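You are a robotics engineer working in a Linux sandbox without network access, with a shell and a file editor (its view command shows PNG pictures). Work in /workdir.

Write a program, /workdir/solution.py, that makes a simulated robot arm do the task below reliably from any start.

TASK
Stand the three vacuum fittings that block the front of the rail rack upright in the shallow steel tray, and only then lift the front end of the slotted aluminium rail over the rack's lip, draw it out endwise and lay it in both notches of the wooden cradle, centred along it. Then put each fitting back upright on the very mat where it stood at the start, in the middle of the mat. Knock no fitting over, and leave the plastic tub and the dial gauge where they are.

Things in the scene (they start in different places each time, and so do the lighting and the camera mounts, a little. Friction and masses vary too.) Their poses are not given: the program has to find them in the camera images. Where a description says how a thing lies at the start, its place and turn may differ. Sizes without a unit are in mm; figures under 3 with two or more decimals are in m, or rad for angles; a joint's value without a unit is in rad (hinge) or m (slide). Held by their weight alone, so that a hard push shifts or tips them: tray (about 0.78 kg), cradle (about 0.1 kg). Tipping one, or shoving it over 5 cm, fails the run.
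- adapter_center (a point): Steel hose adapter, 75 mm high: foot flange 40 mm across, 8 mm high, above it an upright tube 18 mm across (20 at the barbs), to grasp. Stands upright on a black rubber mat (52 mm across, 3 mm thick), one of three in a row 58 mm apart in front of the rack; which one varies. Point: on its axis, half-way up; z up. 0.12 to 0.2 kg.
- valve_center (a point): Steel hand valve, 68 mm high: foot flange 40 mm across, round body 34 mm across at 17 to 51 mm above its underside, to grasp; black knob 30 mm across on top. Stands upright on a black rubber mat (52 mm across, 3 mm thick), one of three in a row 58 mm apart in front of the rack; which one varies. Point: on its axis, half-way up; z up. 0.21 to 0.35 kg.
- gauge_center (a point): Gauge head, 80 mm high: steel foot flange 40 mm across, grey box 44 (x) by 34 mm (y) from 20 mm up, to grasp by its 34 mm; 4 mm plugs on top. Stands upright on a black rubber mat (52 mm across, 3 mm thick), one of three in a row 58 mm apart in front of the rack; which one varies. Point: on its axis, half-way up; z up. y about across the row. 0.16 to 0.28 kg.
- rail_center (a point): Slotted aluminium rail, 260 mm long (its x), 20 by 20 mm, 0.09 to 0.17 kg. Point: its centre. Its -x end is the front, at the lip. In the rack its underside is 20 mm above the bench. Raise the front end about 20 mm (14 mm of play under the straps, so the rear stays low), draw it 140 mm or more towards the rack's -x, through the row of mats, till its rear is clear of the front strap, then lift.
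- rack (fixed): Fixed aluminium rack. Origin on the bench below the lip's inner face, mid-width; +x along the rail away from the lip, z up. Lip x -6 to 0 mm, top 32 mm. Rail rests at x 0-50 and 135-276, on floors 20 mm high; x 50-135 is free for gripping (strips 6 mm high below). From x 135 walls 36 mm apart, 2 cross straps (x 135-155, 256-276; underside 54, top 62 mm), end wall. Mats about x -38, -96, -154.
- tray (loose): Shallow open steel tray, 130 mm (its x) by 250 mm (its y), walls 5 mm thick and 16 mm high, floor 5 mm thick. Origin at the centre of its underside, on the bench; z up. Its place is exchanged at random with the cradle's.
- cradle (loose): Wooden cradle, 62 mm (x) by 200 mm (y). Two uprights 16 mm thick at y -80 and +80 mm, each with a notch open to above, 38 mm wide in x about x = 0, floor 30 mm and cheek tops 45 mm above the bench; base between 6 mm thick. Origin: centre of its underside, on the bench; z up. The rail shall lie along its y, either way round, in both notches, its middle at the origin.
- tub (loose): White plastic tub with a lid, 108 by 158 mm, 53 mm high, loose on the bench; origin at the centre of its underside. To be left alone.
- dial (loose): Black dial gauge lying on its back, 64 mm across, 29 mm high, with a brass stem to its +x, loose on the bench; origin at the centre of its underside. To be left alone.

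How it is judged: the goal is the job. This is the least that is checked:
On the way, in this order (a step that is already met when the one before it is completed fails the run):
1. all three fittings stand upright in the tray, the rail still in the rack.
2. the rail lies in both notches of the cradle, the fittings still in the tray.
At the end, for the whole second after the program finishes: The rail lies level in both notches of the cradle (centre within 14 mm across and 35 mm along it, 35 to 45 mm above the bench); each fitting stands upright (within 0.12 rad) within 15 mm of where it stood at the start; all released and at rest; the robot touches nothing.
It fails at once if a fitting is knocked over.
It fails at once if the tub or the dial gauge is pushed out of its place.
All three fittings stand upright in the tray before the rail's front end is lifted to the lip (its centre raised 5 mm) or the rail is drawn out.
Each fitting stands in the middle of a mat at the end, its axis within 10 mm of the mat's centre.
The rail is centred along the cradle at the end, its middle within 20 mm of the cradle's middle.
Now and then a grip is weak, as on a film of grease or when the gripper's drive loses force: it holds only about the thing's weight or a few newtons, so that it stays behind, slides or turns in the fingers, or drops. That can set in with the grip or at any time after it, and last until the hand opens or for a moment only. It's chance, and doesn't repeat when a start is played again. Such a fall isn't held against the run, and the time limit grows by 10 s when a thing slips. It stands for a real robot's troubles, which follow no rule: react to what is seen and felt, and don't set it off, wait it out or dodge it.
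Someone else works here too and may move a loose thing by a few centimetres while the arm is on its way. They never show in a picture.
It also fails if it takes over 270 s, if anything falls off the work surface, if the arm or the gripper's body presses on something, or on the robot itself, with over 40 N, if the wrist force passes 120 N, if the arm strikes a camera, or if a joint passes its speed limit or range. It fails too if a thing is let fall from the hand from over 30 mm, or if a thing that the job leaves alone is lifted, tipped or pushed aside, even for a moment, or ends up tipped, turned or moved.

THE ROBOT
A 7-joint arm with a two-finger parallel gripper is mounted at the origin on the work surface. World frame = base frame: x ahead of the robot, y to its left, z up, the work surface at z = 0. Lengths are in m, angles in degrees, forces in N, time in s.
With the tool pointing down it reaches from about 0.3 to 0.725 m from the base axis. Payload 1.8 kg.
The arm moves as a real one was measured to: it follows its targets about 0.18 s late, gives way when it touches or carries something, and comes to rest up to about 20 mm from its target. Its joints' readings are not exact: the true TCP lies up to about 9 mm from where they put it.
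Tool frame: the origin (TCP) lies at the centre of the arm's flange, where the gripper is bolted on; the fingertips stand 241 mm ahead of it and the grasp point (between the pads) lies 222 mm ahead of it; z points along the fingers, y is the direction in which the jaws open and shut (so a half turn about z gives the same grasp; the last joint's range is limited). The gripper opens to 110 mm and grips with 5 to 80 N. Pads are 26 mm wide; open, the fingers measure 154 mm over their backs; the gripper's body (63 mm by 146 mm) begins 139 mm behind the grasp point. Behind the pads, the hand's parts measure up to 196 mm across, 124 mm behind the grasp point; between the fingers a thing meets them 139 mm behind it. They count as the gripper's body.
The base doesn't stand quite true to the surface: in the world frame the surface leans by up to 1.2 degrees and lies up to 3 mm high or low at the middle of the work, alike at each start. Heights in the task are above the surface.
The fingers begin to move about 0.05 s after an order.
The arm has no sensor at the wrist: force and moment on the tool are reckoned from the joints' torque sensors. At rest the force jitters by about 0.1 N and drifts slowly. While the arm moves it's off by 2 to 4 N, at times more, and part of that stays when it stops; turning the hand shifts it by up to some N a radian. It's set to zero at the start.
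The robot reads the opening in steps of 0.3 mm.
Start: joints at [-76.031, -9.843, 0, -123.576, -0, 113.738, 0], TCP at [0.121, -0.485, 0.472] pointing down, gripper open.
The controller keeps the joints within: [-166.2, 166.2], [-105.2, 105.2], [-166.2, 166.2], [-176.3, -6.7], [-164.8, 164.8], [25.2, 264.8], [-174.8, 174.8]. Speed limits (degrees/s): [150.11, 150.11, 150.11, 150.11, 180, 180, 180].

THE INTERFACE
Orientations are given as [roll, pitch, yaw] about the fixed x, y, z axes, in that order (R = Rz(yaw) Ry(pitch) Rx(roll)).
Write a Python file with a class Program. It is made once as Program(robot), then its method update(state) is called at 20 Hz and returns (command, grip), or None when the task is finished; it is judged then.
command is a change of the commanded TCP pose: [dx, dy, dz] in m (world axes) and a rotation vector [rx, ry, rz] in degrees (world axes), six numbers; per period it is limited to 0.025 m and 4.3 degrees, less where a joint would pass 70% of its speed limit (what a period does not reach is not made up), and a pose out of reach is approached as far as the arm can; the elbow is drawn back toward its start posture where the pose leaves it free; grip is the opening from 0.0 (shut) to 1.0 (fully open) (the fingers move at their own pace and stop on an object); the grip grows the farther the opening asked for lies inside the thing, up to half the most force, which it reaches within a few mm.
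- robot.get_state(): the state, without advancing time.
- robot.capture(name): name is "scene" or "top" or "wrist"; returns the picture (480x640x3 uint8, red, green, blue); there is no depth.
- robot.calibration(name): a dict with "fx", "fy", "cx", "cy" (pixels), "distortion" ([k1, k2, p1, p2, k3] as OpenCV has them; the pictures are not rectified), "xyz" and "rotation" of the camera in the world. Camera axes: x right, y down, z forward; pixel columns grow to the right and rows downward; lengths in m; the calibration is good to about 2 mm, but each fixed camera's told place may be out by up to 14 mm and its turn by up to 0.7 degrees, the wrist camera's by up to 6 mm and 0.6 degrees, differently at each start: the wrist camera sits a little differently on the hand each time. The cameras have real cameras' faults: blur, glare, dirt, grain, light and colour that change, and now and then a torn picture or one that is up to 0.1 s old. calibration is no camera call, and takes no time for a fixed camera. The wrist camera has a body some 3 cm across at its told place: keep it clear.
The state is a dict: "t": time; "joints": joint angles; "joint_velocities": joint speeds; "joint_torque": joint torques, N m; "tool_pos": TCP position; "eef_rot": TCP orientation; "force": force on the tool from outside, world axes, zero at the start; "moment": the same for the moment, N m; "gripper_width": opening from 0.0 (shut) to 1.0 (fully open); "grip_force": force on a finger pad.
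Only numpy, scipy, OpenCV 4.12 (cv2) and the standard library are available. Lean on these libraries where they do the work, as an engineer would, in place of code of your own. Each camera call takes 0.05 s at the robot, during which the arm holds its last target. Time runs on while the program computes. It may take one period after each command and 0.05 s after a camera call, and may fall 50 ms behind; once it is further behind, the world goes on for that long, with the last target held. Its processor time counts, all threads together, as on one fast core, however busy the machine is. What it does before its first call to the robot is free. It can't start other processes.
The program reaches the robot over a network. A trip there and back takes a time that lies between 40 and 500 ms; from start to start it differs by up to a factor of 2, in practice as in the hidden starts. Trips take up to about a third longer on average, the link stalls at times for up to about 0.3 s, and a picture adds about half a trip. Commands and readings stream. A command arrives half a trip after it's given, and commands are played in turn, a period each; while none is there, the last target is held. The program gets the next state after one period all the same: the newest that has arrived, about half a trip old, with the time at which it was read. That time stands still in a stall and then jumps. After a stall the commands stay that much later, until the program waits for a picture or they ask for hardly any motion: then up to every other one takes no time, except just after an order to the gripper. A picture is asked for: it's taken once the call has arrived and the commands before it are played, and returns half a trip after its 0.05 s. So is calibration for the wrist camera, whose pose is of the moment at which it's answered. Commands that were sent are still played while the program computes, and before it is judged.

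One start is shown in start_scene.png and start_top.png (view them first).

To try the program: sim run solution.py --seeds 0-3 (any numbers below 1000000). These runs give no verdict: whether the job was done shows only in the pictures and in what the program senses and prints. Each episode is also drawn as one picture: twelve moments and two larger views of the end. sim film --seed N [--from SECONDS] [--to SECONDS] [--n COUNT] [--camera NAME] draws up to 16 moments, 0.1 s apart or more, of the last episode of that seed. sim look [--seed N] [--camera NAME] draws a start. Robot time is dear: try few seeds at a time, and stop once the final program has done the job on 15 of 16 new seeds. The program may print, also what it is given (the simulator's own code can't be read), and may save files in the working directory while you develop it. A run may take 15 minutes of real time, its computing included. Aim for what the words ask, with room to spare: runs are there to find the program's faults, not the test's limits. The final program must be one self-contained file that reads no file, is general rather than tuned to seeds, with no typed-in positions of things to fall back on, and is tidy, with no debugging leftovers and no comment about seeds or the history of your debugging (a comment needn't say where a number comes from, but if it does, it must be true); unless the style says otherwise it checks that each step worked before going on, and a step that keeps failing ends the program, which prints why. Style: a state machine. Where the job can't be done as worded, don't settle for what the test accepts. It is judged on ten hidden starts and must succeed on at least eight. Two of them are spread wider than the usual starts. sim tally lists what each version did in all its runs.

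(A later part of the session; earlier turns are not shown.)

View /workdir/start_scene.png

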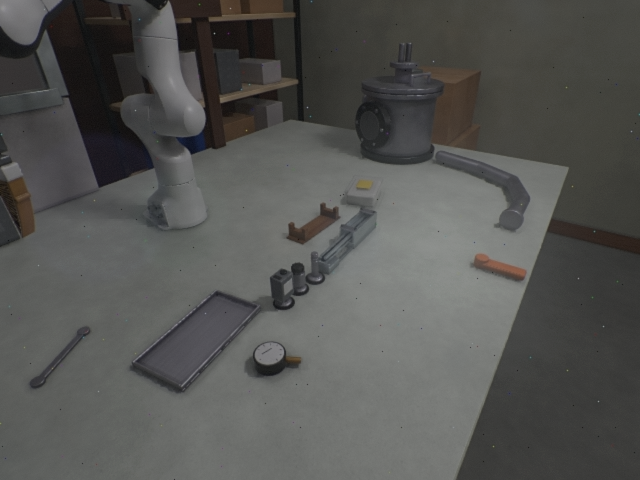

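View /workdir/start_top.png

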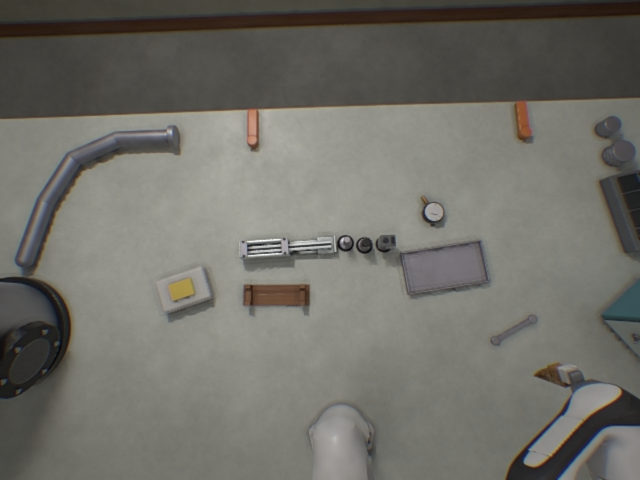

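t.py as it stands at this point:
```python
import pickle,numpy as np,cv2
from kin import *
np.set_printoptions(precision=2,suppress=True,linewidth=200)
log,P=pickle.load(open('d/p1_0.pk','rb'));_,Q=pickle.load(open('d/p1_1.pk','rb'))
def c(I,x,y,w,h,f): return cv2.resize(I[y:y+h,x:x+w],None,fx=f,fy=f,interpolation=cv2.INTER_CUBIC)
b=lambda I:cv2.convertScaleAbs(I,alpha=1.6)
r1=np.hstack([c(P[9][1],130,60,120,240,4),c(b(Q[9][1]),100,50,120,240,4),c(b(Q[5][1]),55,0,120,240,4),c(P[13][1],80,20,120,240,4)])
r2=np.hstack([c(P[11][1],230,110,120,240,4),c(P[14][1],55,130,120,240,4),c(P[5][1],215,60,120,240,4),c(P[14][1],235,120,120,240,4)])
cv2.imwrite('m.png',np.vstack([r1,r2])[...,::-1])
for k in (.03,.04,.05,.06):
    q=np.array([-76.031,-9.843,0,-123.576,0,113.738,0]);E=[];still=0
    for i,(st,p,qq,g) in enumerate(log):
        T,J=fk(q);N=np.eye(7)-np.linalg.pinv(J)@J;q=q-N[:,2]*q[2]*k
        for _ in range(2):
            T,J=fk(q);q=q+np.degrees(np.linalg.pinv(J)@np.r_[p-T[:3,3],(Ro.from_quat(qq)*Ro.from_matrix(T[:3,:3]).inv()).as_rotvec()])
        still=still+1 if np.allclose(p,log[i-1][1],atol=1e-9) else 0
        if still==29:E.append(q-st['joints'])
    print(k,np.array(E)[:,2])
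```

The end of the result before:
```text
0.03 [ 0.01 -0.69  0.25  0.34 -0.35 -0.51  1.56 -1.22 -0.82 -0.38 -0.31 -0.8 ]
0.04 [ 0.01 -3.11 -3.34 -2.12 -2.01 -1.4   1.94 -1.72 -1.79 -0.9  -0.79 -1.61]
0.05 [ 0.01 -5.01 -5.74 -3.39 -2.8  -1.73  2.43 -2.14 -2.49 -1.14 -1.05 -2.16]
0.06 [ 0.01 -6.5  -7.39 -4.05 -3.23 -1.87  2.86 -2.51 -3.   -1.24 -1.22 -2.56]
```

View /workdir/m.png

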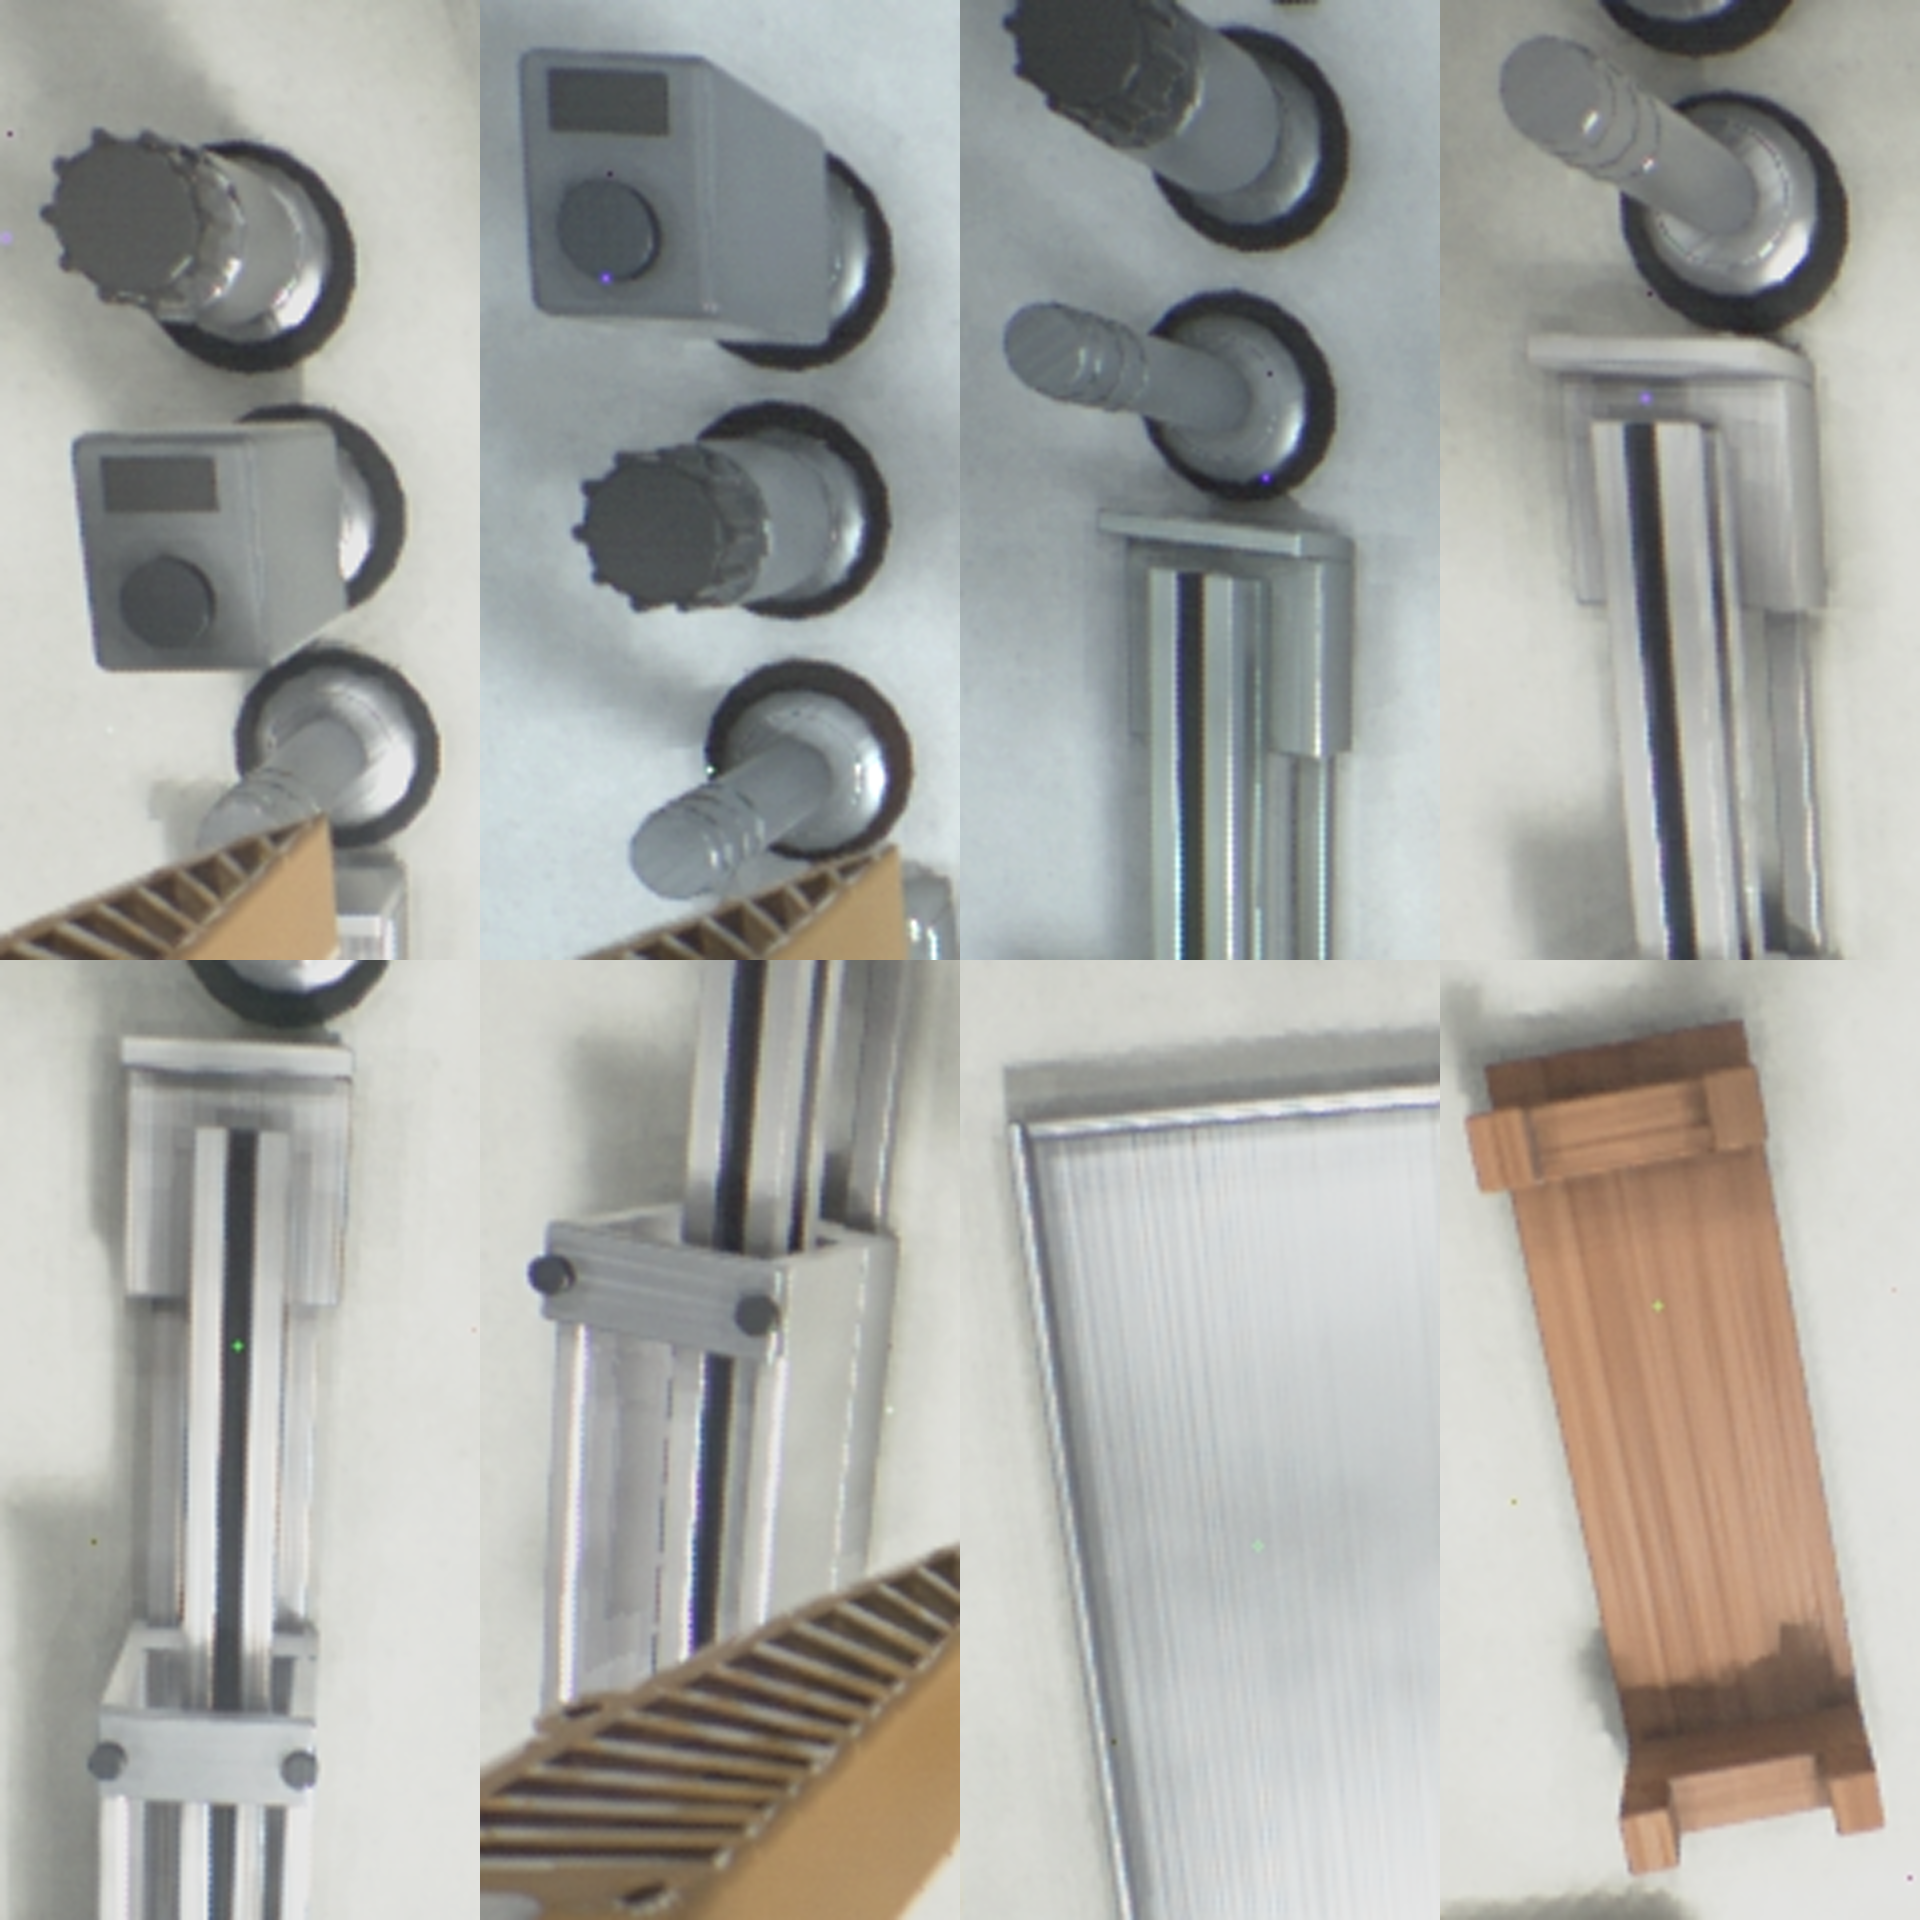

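```bash
cd /workdir; cat > vis.py <<'E'
"""Clear three fittings into a tray, move a rail from its rack to a cradle, put the fittings back.

Things are found by fitting edge models to pictures: roughly in the top camera, then closely in
the wrist camera, whose mount is calibrated on the fingers. A pose is [x, y, z, roll, pitch, yaw]
in m and rad; the shapes are written in mm.
"""
import itertools

import cv2
import numpy as np
from scipy import fft, ndimage
from scipy.optimize import least_squares
from scipy.spatial.transform import Rotation

cv2.setNumThreads(1)

MM = 1e-3
DEG = np.pi / 180
PERIOD = 0.05
UP = np.array([0.0, 0.0, 1.0])
TIP = np.array([0.0, 0.0, 0.241])  # between the fingertips, in the tool frame
FULL_OPENING = 0.110


def rot(pose):
    return Rotation.from_euler("xyz", pose[3:6]).as_matrix()


def to_world(pose, points):
    return np.asarray(points) @ rot(pose).T + pose[:3]


def to_local(pose, points):
    return (np.asarray(points) - pose[:3]) @ rot(pose)


def flat_pose(position, yaw):
    return np.r_[position, 0.0, 0.0, yaw]


def nearest_half_turn(yaw, reference):
    return reference + (yaw - reference + np.pi / 2) % np.pi - np.pi / 2


# ---------------------------------------------------------------------------------- shapes

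class Shape:
    """Edges to look for, and the solids that can hide them.

    An edge's shade is 1 if its left side, seen from above, is the darker one, -1 if it is the
    brighter one, and 0 if that depends on the light.
    """

    def __init__(self, spacing):
        self.spacing = spacing
        self.edges = np.zeros((0, 7))  # point, tangent, shade
        self.boxes, self.cylinders, self.outlined = [], [], []

    def _add(self, points, tangents, shade):
        rows = np.c_[points * MM, np.broadcast_to(tangents, points.shape), np.full(len(points), shade)]
        self.edges = np.vstack([self.edges, rows])

    def line(self, a, b, shade=0):
        a, span = np.array(a, float), np.subtract(b, a)
        length = np.linalg.norm(span)
        n = max(2, round(length / self.spacing))
        self._add(a + np.outer((np.arange(n) + 0.5) / n, span), span / length, shade)

    def rectangle(self, x0, x1, y0, y1, z, shade=0):
        corners = [(x0, y0, z), (x1, y0, z), (x1, y1, z), (x0, y1, z)]
        for a, b in zip(corners, corners[1:] + corners[:1]):
            self.line(a, b, shade)

    def circle(self, radius, z, shade=0, x=0, y=0):
        a = np.linspace(0, 2 * np.pi, max(10, round(2 * np.pi * radius / self.spacing)), endpoint=False)
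        self._add(np.c_[x + radius * np.cos(a), y + radius * np.sin(a), z + 0 * a],
                  np.c_[-np.sin(a), np.cos(a), 0 * a], shade)

    def box(self, x0, x1, y0, y1, z0, z1, top=True):
        self.boxes.append(np.sort(np.array([[x0, y0, z0], [x1, y1, z1]]) * MM, axis=0))
        if top:
            self.rectangle(x0, x1, y0, y1, z1)

    def cylinder(self, radius, z0, z1, outlined=False):
        self.cylinders.append(np.array([radius, z0, z1]) * MM)
        if outlined:
            self.outlined.append(self.cylinders[-1])

    def edges_from(self, eye):
        """The fixed edges and the cylinders' outlines as seen from eye (own frame)."""
        rows = [self.edges]
        distance, bearing = np.hypot(*eye[:2]), np.arctan2(eye[1], eye[0])
        for radius, z0, z1 in self.outlined:
            if distance > 1.5 * radius:
                n = max(1, int((z1 - z0) * distance / np.linalg.norm(eye) / (self.spacing * MM)))
                for a in bearing + np.array([-1, 1]) * np.arccos(radius / distance):
                    rows.append([[radius * np.cos(a), radius * np.sin(a), z, 0, 0, 1, 0]
                                 for z in z0 + (z1 - z0) * (np.arange(n) + 0.5) / n])
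        return np.vstack(rows)

    def hides(self, points, eye):
        """Which points lie behind one of the solids as seen from eye (own frame)."""
        skin = 0.3 * MM
        ray = eye - points + 1e-12
        hidden = np.zeros(len(points), bool)
        for low, high in self.boxes:
            a, b = (low + skin - points) / ray, (high - skin - points) / ray
            hidden |= np.minimum(a, b).max(1).clip(0) < np.maximum(a, b).min(1)
        for radius, z0, z1 in self.cylinders:
            square = (ray[:, :2] ** 2).sum(1)
            middle = -(points[:, :2] * ray[:, :2]).sum(1) / square
            half = np.sqrt((middle ** 2 - ((points[:, :2] ** 2).sum(1) - (radius - skin) ** 2) / square).clip(0))
            a, b = (z0 + skin - points[:, 2]) / ray[:, 2], (z1 - skin - points[:, 2]) / ray[:, 2]
            hidden |= (np.maximum(middle - half, np.minimum(a, b)).clip(0)
                       < np.minimum(middle + half, np.maximum(a, b)))
        return hidden


def make_fitting(kind, on_mat):
    shape = Shape(2.5)
    shape.cylinder(19, 0, 7)
    shape.circle(20, 5, shade=-1 if on_mat else 0)
    if kind == "adapter":
        shape.cylinder(9, 8, 50, outlined=True)
        shape.cylinder(9.6, 50, 74, outlined=True)
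        shape.circle(9.6, 74)
    elif kind == "valve":
        shape.cylinder(17, 17, 51, outlined=True)
        shape.circle(17, 51)
        shape.cylinder(15, 54, 68)
        shape.circle(15, 68, shade=1)
    else:
        shape.box(-22, 22, -17, 17, 20, 80)
        shape.rectangle(-22, 22, -17, 17, 20)
        for x, y in itertools.product((-22, 22), (-17, 17)):
            shape.line((x, y, 42), (x, y, 58))
        shape.rectangle(-18, -8, -10.5, 10.5, 82, shade=1)
        shape.circle(9, 84, shade=1, x=8)
    return shape


def make_mat():
    shape = Shape(3)
    shape.circle(26, 2, shade=1)
    return shape


def make_rack():
    shape = Shape(4)
    shape.box(-6, 0, -26, 26, 0, 32)
    shape.box(0, 50, -26, 26, 0, 20)
    for side in (-1, 1):
        shape.box(135, 282, 18 * side, 26 * side, 0, 54)
        shape.line((50, 24 * side, 6), (135, 24 * side, 6))
        for x in (145, 266):
            shape.circle(4.5, 65, shade=1, x=x, y=22 * side)
    for x in (135, 256):
        shape.box(x, x + 20, -26, 26, 54, 62)
    shape.box(8, 268, -10, 10, 20, 40, top=False)  # the rail, which hides the floors
    return shape


def make_rail():
    shape = Shape(3)
    shape.box(-130, 130, -10, 10, -10, 10)
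    shape.rectangle(-130, 130, -3, 3, 10, shade=1)
    return shape


def make_loaded_rack():
    """The rack with its rail and mats, as it looks from afar."""
    shape = make_rack()
    shape.rectangle(8, 268, -4, 4, 40, shade=1)
    for x in MAT_PLACES:
        shape.circle(26, 3, shade=1, x=x / MM)
        shape.circle(26, 0, shade=1, x=x / MM)
    return shape


def make_tray():
    shape = Shape(6)
    shape.rectangle(-65, 65, -125, 125, 15)
    shape.rectangle(-60, 60, -120, 120, 15)
    return shape


def make_cradle():
    shape = Shape(4)
    shape.box(-31, 31, -100, 100, 0, 6)
    for y in (-80, 80):
        shape.box(-19, 19, y - 8, y + 8, 6, 30)
        for x in (-31, 19):
            shape.box(x, x + 12, y - 8, y + 8, 6, 45)
    return shape


def make_fingers():
    """The outline of the open fingers' inner faces, in the tool frame."""
    shape = Shape(1.5)
    for y in (-55, 55):
        shape.line((-11, y, 241), (10, y, 241))
        shape.line((-13, y, 236), (-13, y, 150))
    return shape


MAT_PLACES = np.array([-38, -96, -154]) * MM  # along the rack's x
KINDS = ("adapter", "valve", "gauge")
FITTING = {(kind, on_mat): make_fitting(kind, on_mat) for kind in KINDS for on_mat in (False, True)}
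MAT, RACK, RAIL, LOADED_RACK = make_mat(), make_rack(), make_rail(), make_loaded_rack()
TRAY, CRADLE, FINGERS = make_tray(), make_cradle(), make_fingers()


# ---------------------------------------------------------------------------------- vision

class Lens:
    """A camera's intrinsics."""

    def __init__(self, calibration):
        c = calibration
        self.matrix = np.array([[c["fx"], 0, c["cx"]], [0, c["fy"], c["cy"]], [0, 0, 1]])
        self.maps = cv2.initUndistortRectifyMap(self.matrix, np.asarray(c["distortion"], float), None,
                                                self.matrix, (640, 480), cv2.CV_32FC1)

    def rectify(self, image):
        return cv2.remap(image, *self.maps, cv2.INTER_CUBIC, borderMode=cv2.BORDER_REPLICATE)


def sample(field, pixels):
    return cv2.remap(field, pixels.astype(np.float32), None, cv2.INTER_LINEAR)


class View:
    """A rectified picture with its camera pose, in which shapes can be scored and fitted."""

    def __init__(self, image, matrix, position, rotation, covers=()):
        self.image, self.matrix, self.position, self.rotation = image, matrix, position, rotation
        self.clear = np.zeros(image.shape[:2], np.float32)
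        self.clear[4:-4, 4:-4] = 1
        for corners in covers:
            cv2.fillConvexPoly(self.clear, cv2.convexHull(self.project(corners).astype(np.int32)), 0)
        self.sharp = self._edge_field() * self.clear[..., None]
        self.broad = cv2.GaussianBlur(self.sharp, (0, 0), 1.5)

    def _edge_field(self):
        """Per pixel: edge direction as a doubled angle, and the brightness gradient; both saturate."""
        red, green, blue = cv2.split(np.log(cv2.GaussianBlur(self.image.astype(np.float32), (0, 0), 0.7) + 25))
        gx, gy, hx, hy = (cv2.Scharr(plane, cv2.CV_32F, dx, 1 - dx, scale=1 / 32)
                          for plane in ((red + green + blue) / 3, 0.7 * (red - blue)) for dx in (1, 0))
        xx, yy, xy = gx * gx + hx * hx, gy * gy + hy * hy, gx * gy + hx * hy
        self.raw = cv2.merge([xx - yy, 2 * xy, gx, gy])
        energy = xx + yy + 0.025 ** 2
        gain = np.sqrt(gx * gx + gy * gy) / energy
        return cv2.merge([(xx - yy) / energy, 2 * xy / energy, gx * gain, gy * gain])

    def project(self, points):
        p = (points - self.position) @ (self.rotation @ self.matrix.T)
        return p[..., :2] / p[..., 2:]

    def visible(self, shape, pose, others=()):
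        """The shape's edges that neither it nor the other (shape, pose) pairs hide."""
        edges = shape.edges_from(to_local(pose, self.position))
        points = to_world(pose, edges[:, :3])
        hidden = np.zeros(len(edges), bool)
        for solid, place in [(shape, pose), *others]:
            hidden |= solid.hides(to_local(place, points), to_local(place, self.position))
        return edges[~hidden]

    def trace(self, edges, pose):
        """Pixels, unit normals and edge-field weights of edges at a pose."""
        pixels = self.project(to_world(pose, edges[:, :3]))
        along = self.project(to_world(pose, edges[:, :3] + edges[:, 3:6] * MM)) - pixels
        along /= np.linalg.norm(along, axis=1, keepdims=True) + 1e-12
        nx, ny, shade = -along[:, 1], along[:, 0], edges[:, 6]
        weights = np.c_[(nx * nx - ny * ny) * (shade == 0), 2 * nx * ny * (shade == 0), nx * shade, ny * shade]
        return pixels, np.c_[nx, ny], weights.astype(np.float32)

    def in_sight(self, shape, pose, others):
        edges = self.visible(shape, pose, others)
        if len(edges):
            edges = edges[sample(self.clear, self.project(to_world(pose, edges[:, :3]))[None])[0] > 0.99]
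        return edges

    def score(self, shape, pose, others=()):
        """How well the picture bears out the shape at this pose: about 0 by chance, at most 1."""
        edges = self.in_sight(shape, pose, others)
        if not len(edges):
            return 0.0
        pixels, _, weights = self.trace(edges, pose)
        return float((sample(self.sharp, pixels[None])[0] * weights).sum()) / max(len(edges), len(shape.edges) / 4)

    def match(self, shape, pose, others, reach):
        """Pair edges with the picture's within reach (pixels); return their distances as f(pose)."""
        edges = self.in_sight(shape, pose, others)
        if not len(edges):
            return lambda _: np.zeros(0)
        pixels, normals, weights = self.trace(edges, pose)
        offsets = np.arange(-reach, reach + 0.1, 0.25)
        response = np.einsum("poc,pc->po", sample(self.raw, pixels[:, None] + normals[:, None] * offsets[:, None]),
                             weights).clip(0)
        response = np.where(edges[:, 6:] == 0, np.sqrt(response), response)
        response = ndimage.gaussian_filter1d(response, 2, axis=1, mode="nearest")
        inner = response[:, 1:-1]
        peaks = inner * ((inner > response[:, :-2]) & (inner >= response[:, 2:]))
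        peaks *= np.exp(-(offsets[1:-1] / reach) ** 2 * 2)
        found = pixels + normals * offsets[1 + peaks.argmax(1), None]
        trust = peaks.max(1) / (peaks.max(1) + 0.015)
        return lambda p: ((self.project(to_world(p, edges[:, :3])) - found) * normals).sum(1) * trust

    def refine(self, shape, pose, spread, others=(), reaches=(4, 3, 2), prior=None):
        """Fit the pose to the edges nearby; spread is each coordinate's uncertainty (0: fixed)."""
        pose, spread = np.array(pose, float), np.asarray(spread, float)
        prior = np.where(spread > 0, pose if prior is None else prior, pose)
        basis = np.diag(spread)[spread > 0]
        x = (pose - prior)[spread > 0] / spread[spread > 0]
        for reach in reaches:
            distances = self.match(shape, pose, others, reach)
            x = least_squares(lambda v: np.r_[np.arctan(distances(prior + v @ basis) / (0.5 * reach)) * 0.5 * reach, v],
                              x + 1e-3, method="lm", ftol=1e-3).x
            pose = prior + x @ basis
        return pose

    def candidates(self, shape, pose, radius, turns, others, count):
        """The best poses on a grid of shifts within radius and of turns about the vertical."""
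        step = 2 * np.linalg.norm(pose[:3] - self.position) / self.matrix[0, 0]
        ticks = np.arange(-np.ceil(radius / step), np.ceil(radius / step) + 1) * step
        shifts = np.stack(np.meshgrid(ticks, ticks, [0.0]), -1).reshape(-1, 3)
        to_pixels = self.rotation @ self.matrix.T
        scores = np.zeros((len(turns), len(shifts)))
        for row, turn in zip(scores, turns):
            turned = pose + [0, 0, 0, 0, 0, turn]
            edges = self.visible(shape, turned, others)
            edges = edges[::1 + len(edges) // 130]
            if len(edges):
                p = (((to_world(turned, edges[:, :3]) - self.position) @ to_pixels).astype(np.float32)
                     + (shifts @ to_pixels).astype(np.float32)[:, None])
                row[:] = (sample(self.broad, p[..., :2] / p[..., 2:]).reshape(len(shifts), -1)
                          @ self.trace(edges, turned)[2].ravel()) / len(edges)
        best = strongest_peaks(scores.reshape(len(turns), len(ticks), len(ticks)), 3, count)
        return [pose + np.r_[ticks[x], ticks[y], 0, 0, 0, turns[t]] for t, y, x in best]

    def find(self, shape, pose, radius, spread, turns=(0.0,), others=(), count=3):
        """Search around a pose; return the best (score, pose)."""
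        fits = [self.refine(shape, guess, spread, others)
                for guess in self.candidates(shape, np.asarray(pose, float), radius, turns, others, count)]
        return best_of((self.score(shape, fit, others), fit) for fit in fits)


def best_of(scored):
    return max(scored, key=lambda pair: pair[0])


def strongest_peaks(scores, size, count):
    peaks = np.argwhere(scores == ndimage.maximum_filter(scores, size))
    return peaks[np.argsort(-scores[tuple(peaks.T)])[:count]]


def spread_of(xy=0.0, z=0.0, tilt=0.0, yaw=0.0):
    """Uncertainty of a pose, from mm and degrees."""
    return np.array([xy * MM, xy * MM, z * MM, tilt * DEG, tilt * DEG, yaw * DEG])


def turns_within(limit, step):
    return np.arange(-limit, limit + step / 2, step) * DEG


def search_bench(view, shape, height, full_turn):
    """Find a shape anywhere in the arm's reach: correlate it with a plan of the bench, then fit."""
    cell, rows, columns, far = 4 * MM, 256, 400, 1000.0
    matrix = np.array([[far / cell, 0, columns / 2], [0, far / cell, rows / 2], [0, 0, 1]])
    centre = np.array([0.5, 0.0, 0.0])
    v, u = np.mgrid[:rows, :columns]
    ground = centre + np.dstack([(rows / 2 - v) * cell, (columns / 2 - u) * cell, 0 * u])
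    plan = View(sample(view.image, view.project(ground + height * UP)), matrix, centre + far * UP,
                np.array([[0.0, -1, 0], [-1, 0, 0], [0, 0, -1]]))
    spectrum = fft.rfft2(cv2.GaussianBlur(plan.sharp, (0, 0), 0.8).transpose(2, 0, 1))
    yaws = np.arange(0, 360 if full_turn else 180, 4) * DEG
    edges = plan.visible(shape, flat_pose(centre, 0))
    middle = edges[:, :3].mean(0) * [1, 1, 0]
    edges[:, :3] -= middle
    channels = 4 if edges[:, 6].any() else 2
    scores = []
    for yaw in yaws:
        pixels, _, weights = plan.trace(edges, flat_pose(centre, yaw))
        x, y = np.rint(pixels - [columns / 2, rows / 2]).astype(int).T
        template = np.zeros((channels, rows, columns), np.float32)
        np.add.at(template, (slice(None), y, x), weights.T[:channels])
        scores.append(fft.irfft2((spectrum[:channels] * fft.rfft2(template).conj()).sum(0)))
    distance = np.hypot(ground[..., 0], ground[..., 1])
    scores = np.array(scores) * ((distance > 0.27) & (distance < 0.8) & (ground[..., 0] > 0.15))
    fits = []
    for y, x in strongest_peaks(scores.max(0), 7, 6):
        yaw = yaws[scores[:, y, x].argmax()]
        guess = flat_pose(to_world(flat_pose(ground[y, x], yaw), -middle), yaw)
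        fits.append(view.find(shape, guess, 12 * MM, spread_of(10, 0, 0, 4), turns_within(2, 2), count=1))
    return sorted(fits, key=lambda pair: -pair[0])


def hand_covers(opening):
    """Convex pieces of the hand (tool frame) that cover the wrist picture, with a margin."""
    covers = [np.array(list(itertools.product((-40, 23), (-150, 150), (70, 86)))) * MM]
    for side in (-1, 1):
        finger = [(243, -1.5), (243, 4), (200, 18), (150, 32), (118, 42), (118, -1.5)]
        carriage = [(120, 0), (120, 52), (85, 52), (85, 0)]
        for outline, front in ((finger, 15), (carriage, 22)):
            covers.append(np.array([(x, side * (opening / MM / 2 + y), z)
                                    for z, y in outline for x in (-15, front)]) * MM)
    return covers
E
cat > dbg.py <<'E'
import pickle,numpy as np,cv2,time
np.set_printoptions(precision=1,suppress=True,linewidth=200)
def fmt(p): return np.r_[p[:3]*1e3,np.degrees(p[3:])]
def draw(v,items,f=2,crop=None,others=False):
    import vis
    I=v.image.astype(np.float32); I=np.clip(I*200/np.percentile(I,90),0,255)*(0.6+0.4*v.clear[...,None])
    I=cv2.resize(I.astype(np.uint8),None,fx=f,fy=f,interpolation=cv2.INTER_CUBIC)
    for k,(s,p) in enumerate(items):
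        e=v.in_sight(s,p,[o for o in items if o[1] is not p] if others else ())
        for q in v.project(vis.to_world(p,e[:,:3])): cv2.circle(I,tuple(np.rint((q+.5)*f-.5).astype(int)),1,[(255,0,0),(0,255,0),(0,80,255),(255,255,0)][k%4],-1)
    if crop: x,y,w,h=crop; I=I[y*f:(y+h)*f,x*f:(x+w)*f]
    return I
def sheet(L,n,name='m.png'):
    L=list(L)
    while len(L)%n: L.append(L[0]*0)
    cv2.imwrite(name,np.vstack([np.hstack(L[i:i+n]) for i in range(0,len(L),n)])[...,::-1])
E
mkdir -p L; for s in $(seq 100 123); do f=$(sim look --seed $s --camera top | cut -d' ' -f2); mv $f L/top_$s.png; done; for s in $(seq 100 111); do f=$(sim look --seed $s --camera wrist | cut -d' ' -f2); mv $f L/wrist_$s.png; done
cat > t.py <<'E'
from vis import *; from dbg import *; import glob
D=pickle.load(open('d/s0.pk','rb'))
c=D['top'][0];L=Lens(c);O=[]
for f in sorted(glob.glob('L/top*')):
    t=time.process_time()
    v=View(L.rectify(cv2.imread(f)[...,::-1].copy()),L.matrix,c['xyz'],Rotation.from_euler('xyz',c['rotation'],degrees=True).as_matrix())
    R=[search_bench(v,*a) for a in ((LOADED_RACK,.03,True),(TRAY,.015,False),(CRADLE,.015,False))]
    print(f,[(round(r[0][0],2),round(max([s for s,p in r if np.linalg.norm(p[:2]-r[0][1][:2])>.02]+[0]),2),fmt(r[0][1])[[0,1,5]].round().tolist()) for r in R],round(time.process_time()-t,1))
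    O.append(draw(v,[(s,r[0][1]) for s,r in zip((LOADED_RACK,TRAY,CRADLE),R)],2,(180,160,340,190))); O[-1]=cv2.resize(O[-1],None,fx=.7,fy=.7,interpolation=cv2.INTER_AREA)
sheet(O,4)
L=Lens(D['wrist'][0]);O=[]
p0=np.array([76.07,20.63,20.55])*MM;R0=Rotation.from_euler('xyz',[-13.43,-.02,89.98],degrees=True).as_matrix()
ims=[cv2.imread(f)[...,::-1].copy() for f in sorted(glob.glob('L/wrist*'))]+[pickle.load(open(f'd/p1_{k}.pk','rb'))[1][i][1] for k in (0,1) for i in (0,5,7,10,14)]
for I in ims:
    v=View(L.rectify(I),L.matrix,p0,R0)
    s,p=v.find(FINGERS,np.zeros(6),.01,spread_of(4,4,.5,.5))
    print(round(s,2),(to_local(p,p0)-p0)*1e3,np.degrees(p[3:]).round(2).tolist(),(to_world(p,TIP)-TIP)*1e3)
    v=View(v.image,L.matrix,to_local(p,p0),rot(p).T@R0,hand_covers(.11)); m=v.clear.copy(); v.image=(v.image*(.6+.4*m[...,None]));v.clear[:]=1
    O.append(draw(v,[(FINGERS,np.zeros(6))],1,(0,240,640,240)))
sheet(O[:12],3,'m1.png')
E
python3 t.py
```

View /workdir/m.png

View /workdir/m1.png

```text
L/top_100.png [(0.62, 0.31, [588.0, 9.0, 79.0]), (0.76, 0.38, [535.0, -319.0, 169.0]), (0.66, 0.34, [457.0, 5.0, 2.0])] 0.7
L/top_101.png [(0.54, 0.33, [617.0, -58.0, 90.0]), (0.65, 0.36, [539.0, -433.0, 175.0]), (0.68, 0.36, [414.0, 161.0, 173.0])] 0.5
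L/top_102.png [(0.55, 0.31, [654.0, -13.0, 79.0]), (0.72, 0.35, [520.0, 119.0, 171.0]), (0.63, 0.32, [543.0, -385.0, 173.0])] 0.5
L/top_103.png [(0.54, 0.38, [598.0, 8.0, 94.0]), (0.76, 0.36, [445.0, 166.0, -1.0]), (0.64, 0.38, [431.0, -273.0, 4.0])] 0.5
L/top_104.png [(0.7, 0.42, [607.0, 31.0, 79.0]), (0.69, 0.32, [460.0, -231.0, 3.0]), (0.7, 0.28, [435.0, 58.0, 170.0])] 0.5
L/top_105.png [(0.64, 0.32, [650.0, -55.0, 71.0]), (0.75, 0.32, [574.0, -426.0, 0.0]), (0.67, 0.42, [551.0, 13.0, 2.0])] 0.5
L/top_106.png [(0.55, 0.38, [677.0, 102.0, 95.0]), (0.7, 0.32, [487.0, 109.0, 177.0]), (0.67, 0.31, [439.0, -243.0, 175.0])] 0.6
L/top_107.png [(0.57, 0.41, [639.0, 27.0, 87.0]), (0.71, 0.39, [412.0, 219.0, 169.0]), (0.6, 0.31, [577.0, -266.0, -2.0])] 0.5
L/top_108.png [(0.61, 0.28, [636.0, -73.0, 77.0]), (0.66, 0.4, [413.0, 50.0, 170.0]), (0.67, 0.3, [486.0, -309.0, 8.0])] 0.6
L/top_109.png [(0.64, 0.38, [678.0, 15.0, 82.0]), (0.57, 0.31, [536.0, 5.0, 177.0]), (0.6, 0.33, [534.0, -322.0, 9.0])] 0.6
L/top_110.png [(0.52, 0.27, [664.0, 115.0, 93.0]), (0.73, 0.35, [483.0, -372.0, 176.0]), (0.68, 0.34, [567.0, 46.0, 8.0])] 0.6
L/top_111.png [(0.51, 0.33, [696.0, -51.0, 89.0]), (0.76, 0.36, [443.0, 141.0, 173.0]), (0.56, 0.33, [374.0, -361.0, -2.0])] 0.6
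L/top_112.png [(0.66, 0.31, [594.0, 127.0, 92.0]), (0.77, 0.34, [491.0, -435.0, 168.0]), (0.66, 0.38, [477.0, 72.0, 5.0])] 0.6
L/top_113.png [(0.56, 0.37, [574.0, 23.0, 96.0]), (0.71, 0.39, [408.0, -419.0, 177.0]), (0.62, 0.32, [441.0, 15.0, 10.0])] 0.6
L/top_114.png [(0.46, 0.27, [692.0, -9.0, 86.0]), (0.66, 0.35, [415.0, -417.0, 175.0]), (0.66, 0.27, [414.0, 156.0, 5.0])] 0.6
L/top_115.png [(0.62, 0.3, [641.0, 127.0, 110.0]), (0.57, 0.32, [543.0, -286.0, 8.0]), (0.61, 0.36, [465.0, 113.0, 177.0])] 0.6
L/top_116.png [(0.61, 0.32, [654.0, 180.0, 102.0]), (0.62, 0.37, [620.0, -417.0, 9.0]), (0.65, 0.28, [557.0, 44.0, 5.0])] 0.5
L/top_117.png [(0.74, 0.39, [607.0, -25.0, 82.0]), (0.66, 0.43, [467.0, 137.0, 170.0]), (0.68, 0.29, [507.0, -274.0, 10.0])] 0.5
L/top_118.png [(0.56, 0.31, [645.0, 124.0, 89.0]), (0.66, 0.33, [497.0, -392.0, 9.0]), (0.67, 0.4, [502.0, 101.0, 174.0])] 0.5
L/top_119.png [(0.38, 0.35, [709.0, -67.0, 89.0]), (0.66, 0.37, [579.0, 86.0, 3.0]), (0.64, 0.33, [458.0, -307.0, 0.0])] 0.6
L/top_120.png [(0.64, 0.34, [686.0, 78.0, 98.0]), (0.63, 0.31, [365.0, 237.0, 176.0]), (0.63, 0.34, [508.0, -280.0, 174.0])] 0.6
L/top_121.png [(0.62, 0.33, [561.0, 35.0, 84.0]), (0.69, 0.39, [351.0, -422.0, 170.0]), (0.67, 0.39, [419.0, 129.0, 176.0])] 0.6
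L/top_122.png [(0.62, 0.32, [685.0, 71.0, 92.0]), (0.73, 0.39, [469.0, 97.0, 177.0]), (0.62, 0.29, [551.0, -283.0, 3.0])] 0.6
L/top_123.png [(0.62, 0.32, [689.0, 104.0, 92.0]), (0.74, 0.42, [430.0, 216.0, 8.0]), (0.48, 0.3, [551.0, -306.0, 8.0])] 0.6
0.94 [3.5 0.6 1.1] [-0.17, 0.15, 0.25] [-2.8 -0.3 -0.8]
0.92 [ 2.4 -0.7  2.3] [-0.03, 0.01, 0.04] [-2.4  0.8 -2.2]
0.88 [-3.2  0.2 -5.2] [0.01, -0.31, -0.04] [ 2.  -0.2  4.8]
0.95 [ 1.5 -2.4 -0.1] [-0.19, -0.21, 0.21] [-2.2  2.9 -0.2]
0.93 [3.6 1.4 2. ] [-0.18, 0.3, 0.23] [-2.3 -1.  -1.5]
0.94 [-0.9 -5.4  1.4] [0.24, 0.07, -0.64] [ 1.   5.3 -1.4]
0.94 [-1.3 -1.9  2.4] [0.47, -0.09, -0.19] [ 0.9  0.4 -2.7]
0.94 [-0.1 -2.1 -1.7] [0.29, 0.16, -0.23] [0.6 1.2 1.8]
0.93 [ 4.1  0.4 -2.4] [0.06, 0.19, -0.05] [-3.4 -0.5  2.6]
0.94 [-2.3 -4.5  0.9] [-0.46, -0.15, 0.29] [ 1.8  5.9 -1. ]
0.91 [ 3.1 -1.3  2.8] [0.31, -0.09, 0.02] [-3.4  0.1 -3. ]
0.93 [ 1.3 -1.   0.9] [0.01, -0.06, -0.2] [-1.6  1.2 -1. ]
0.84 [ 4.1 -2.8  1.8] [0.37, -0.07, 0.18] [-4.3  1.2 -2.1]
0.94 [ 2.6 -3.2  2.3] [0.45, -0.08, 0.04] [-2.9  1.4 -2.5]
0.92 [ 3.1 -2.3  2.6] [0.29, 0.06, -0.13] [-2.9  1.4 -2.6]
0.92 [ 2.7 -3.   3.1] [0.57, -0.1, -0.39] [-3.2  1.4 -3.4]
0.96 [ 2.4 -3.3  2.3] [0.46, -0.25, 0.05] [-3.3  1.5 -2.8]
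0.94 [1.8 3.6 1.2] [0.1, -0.1, 0.03] [-2.2 -4.  -1.4]
0.95 [1.2 4.  1. ] [0.03, -0.41, -0.11] [-2.8 -3.9 -1.6]
0.84 [6.  8.2 0.2] [-0.75, 0.41, -0.13] [-4.5 -5.1  0.8]
0.93 [2.4 3.6 1.8] [0.16, -0.07, -0.25] [-2.8 -3.9 -1.9]
0.95 [0.9 4.1 1.2] [0.02, -0.48, -0.16] [-2.8 -3.9 -1.8]
```

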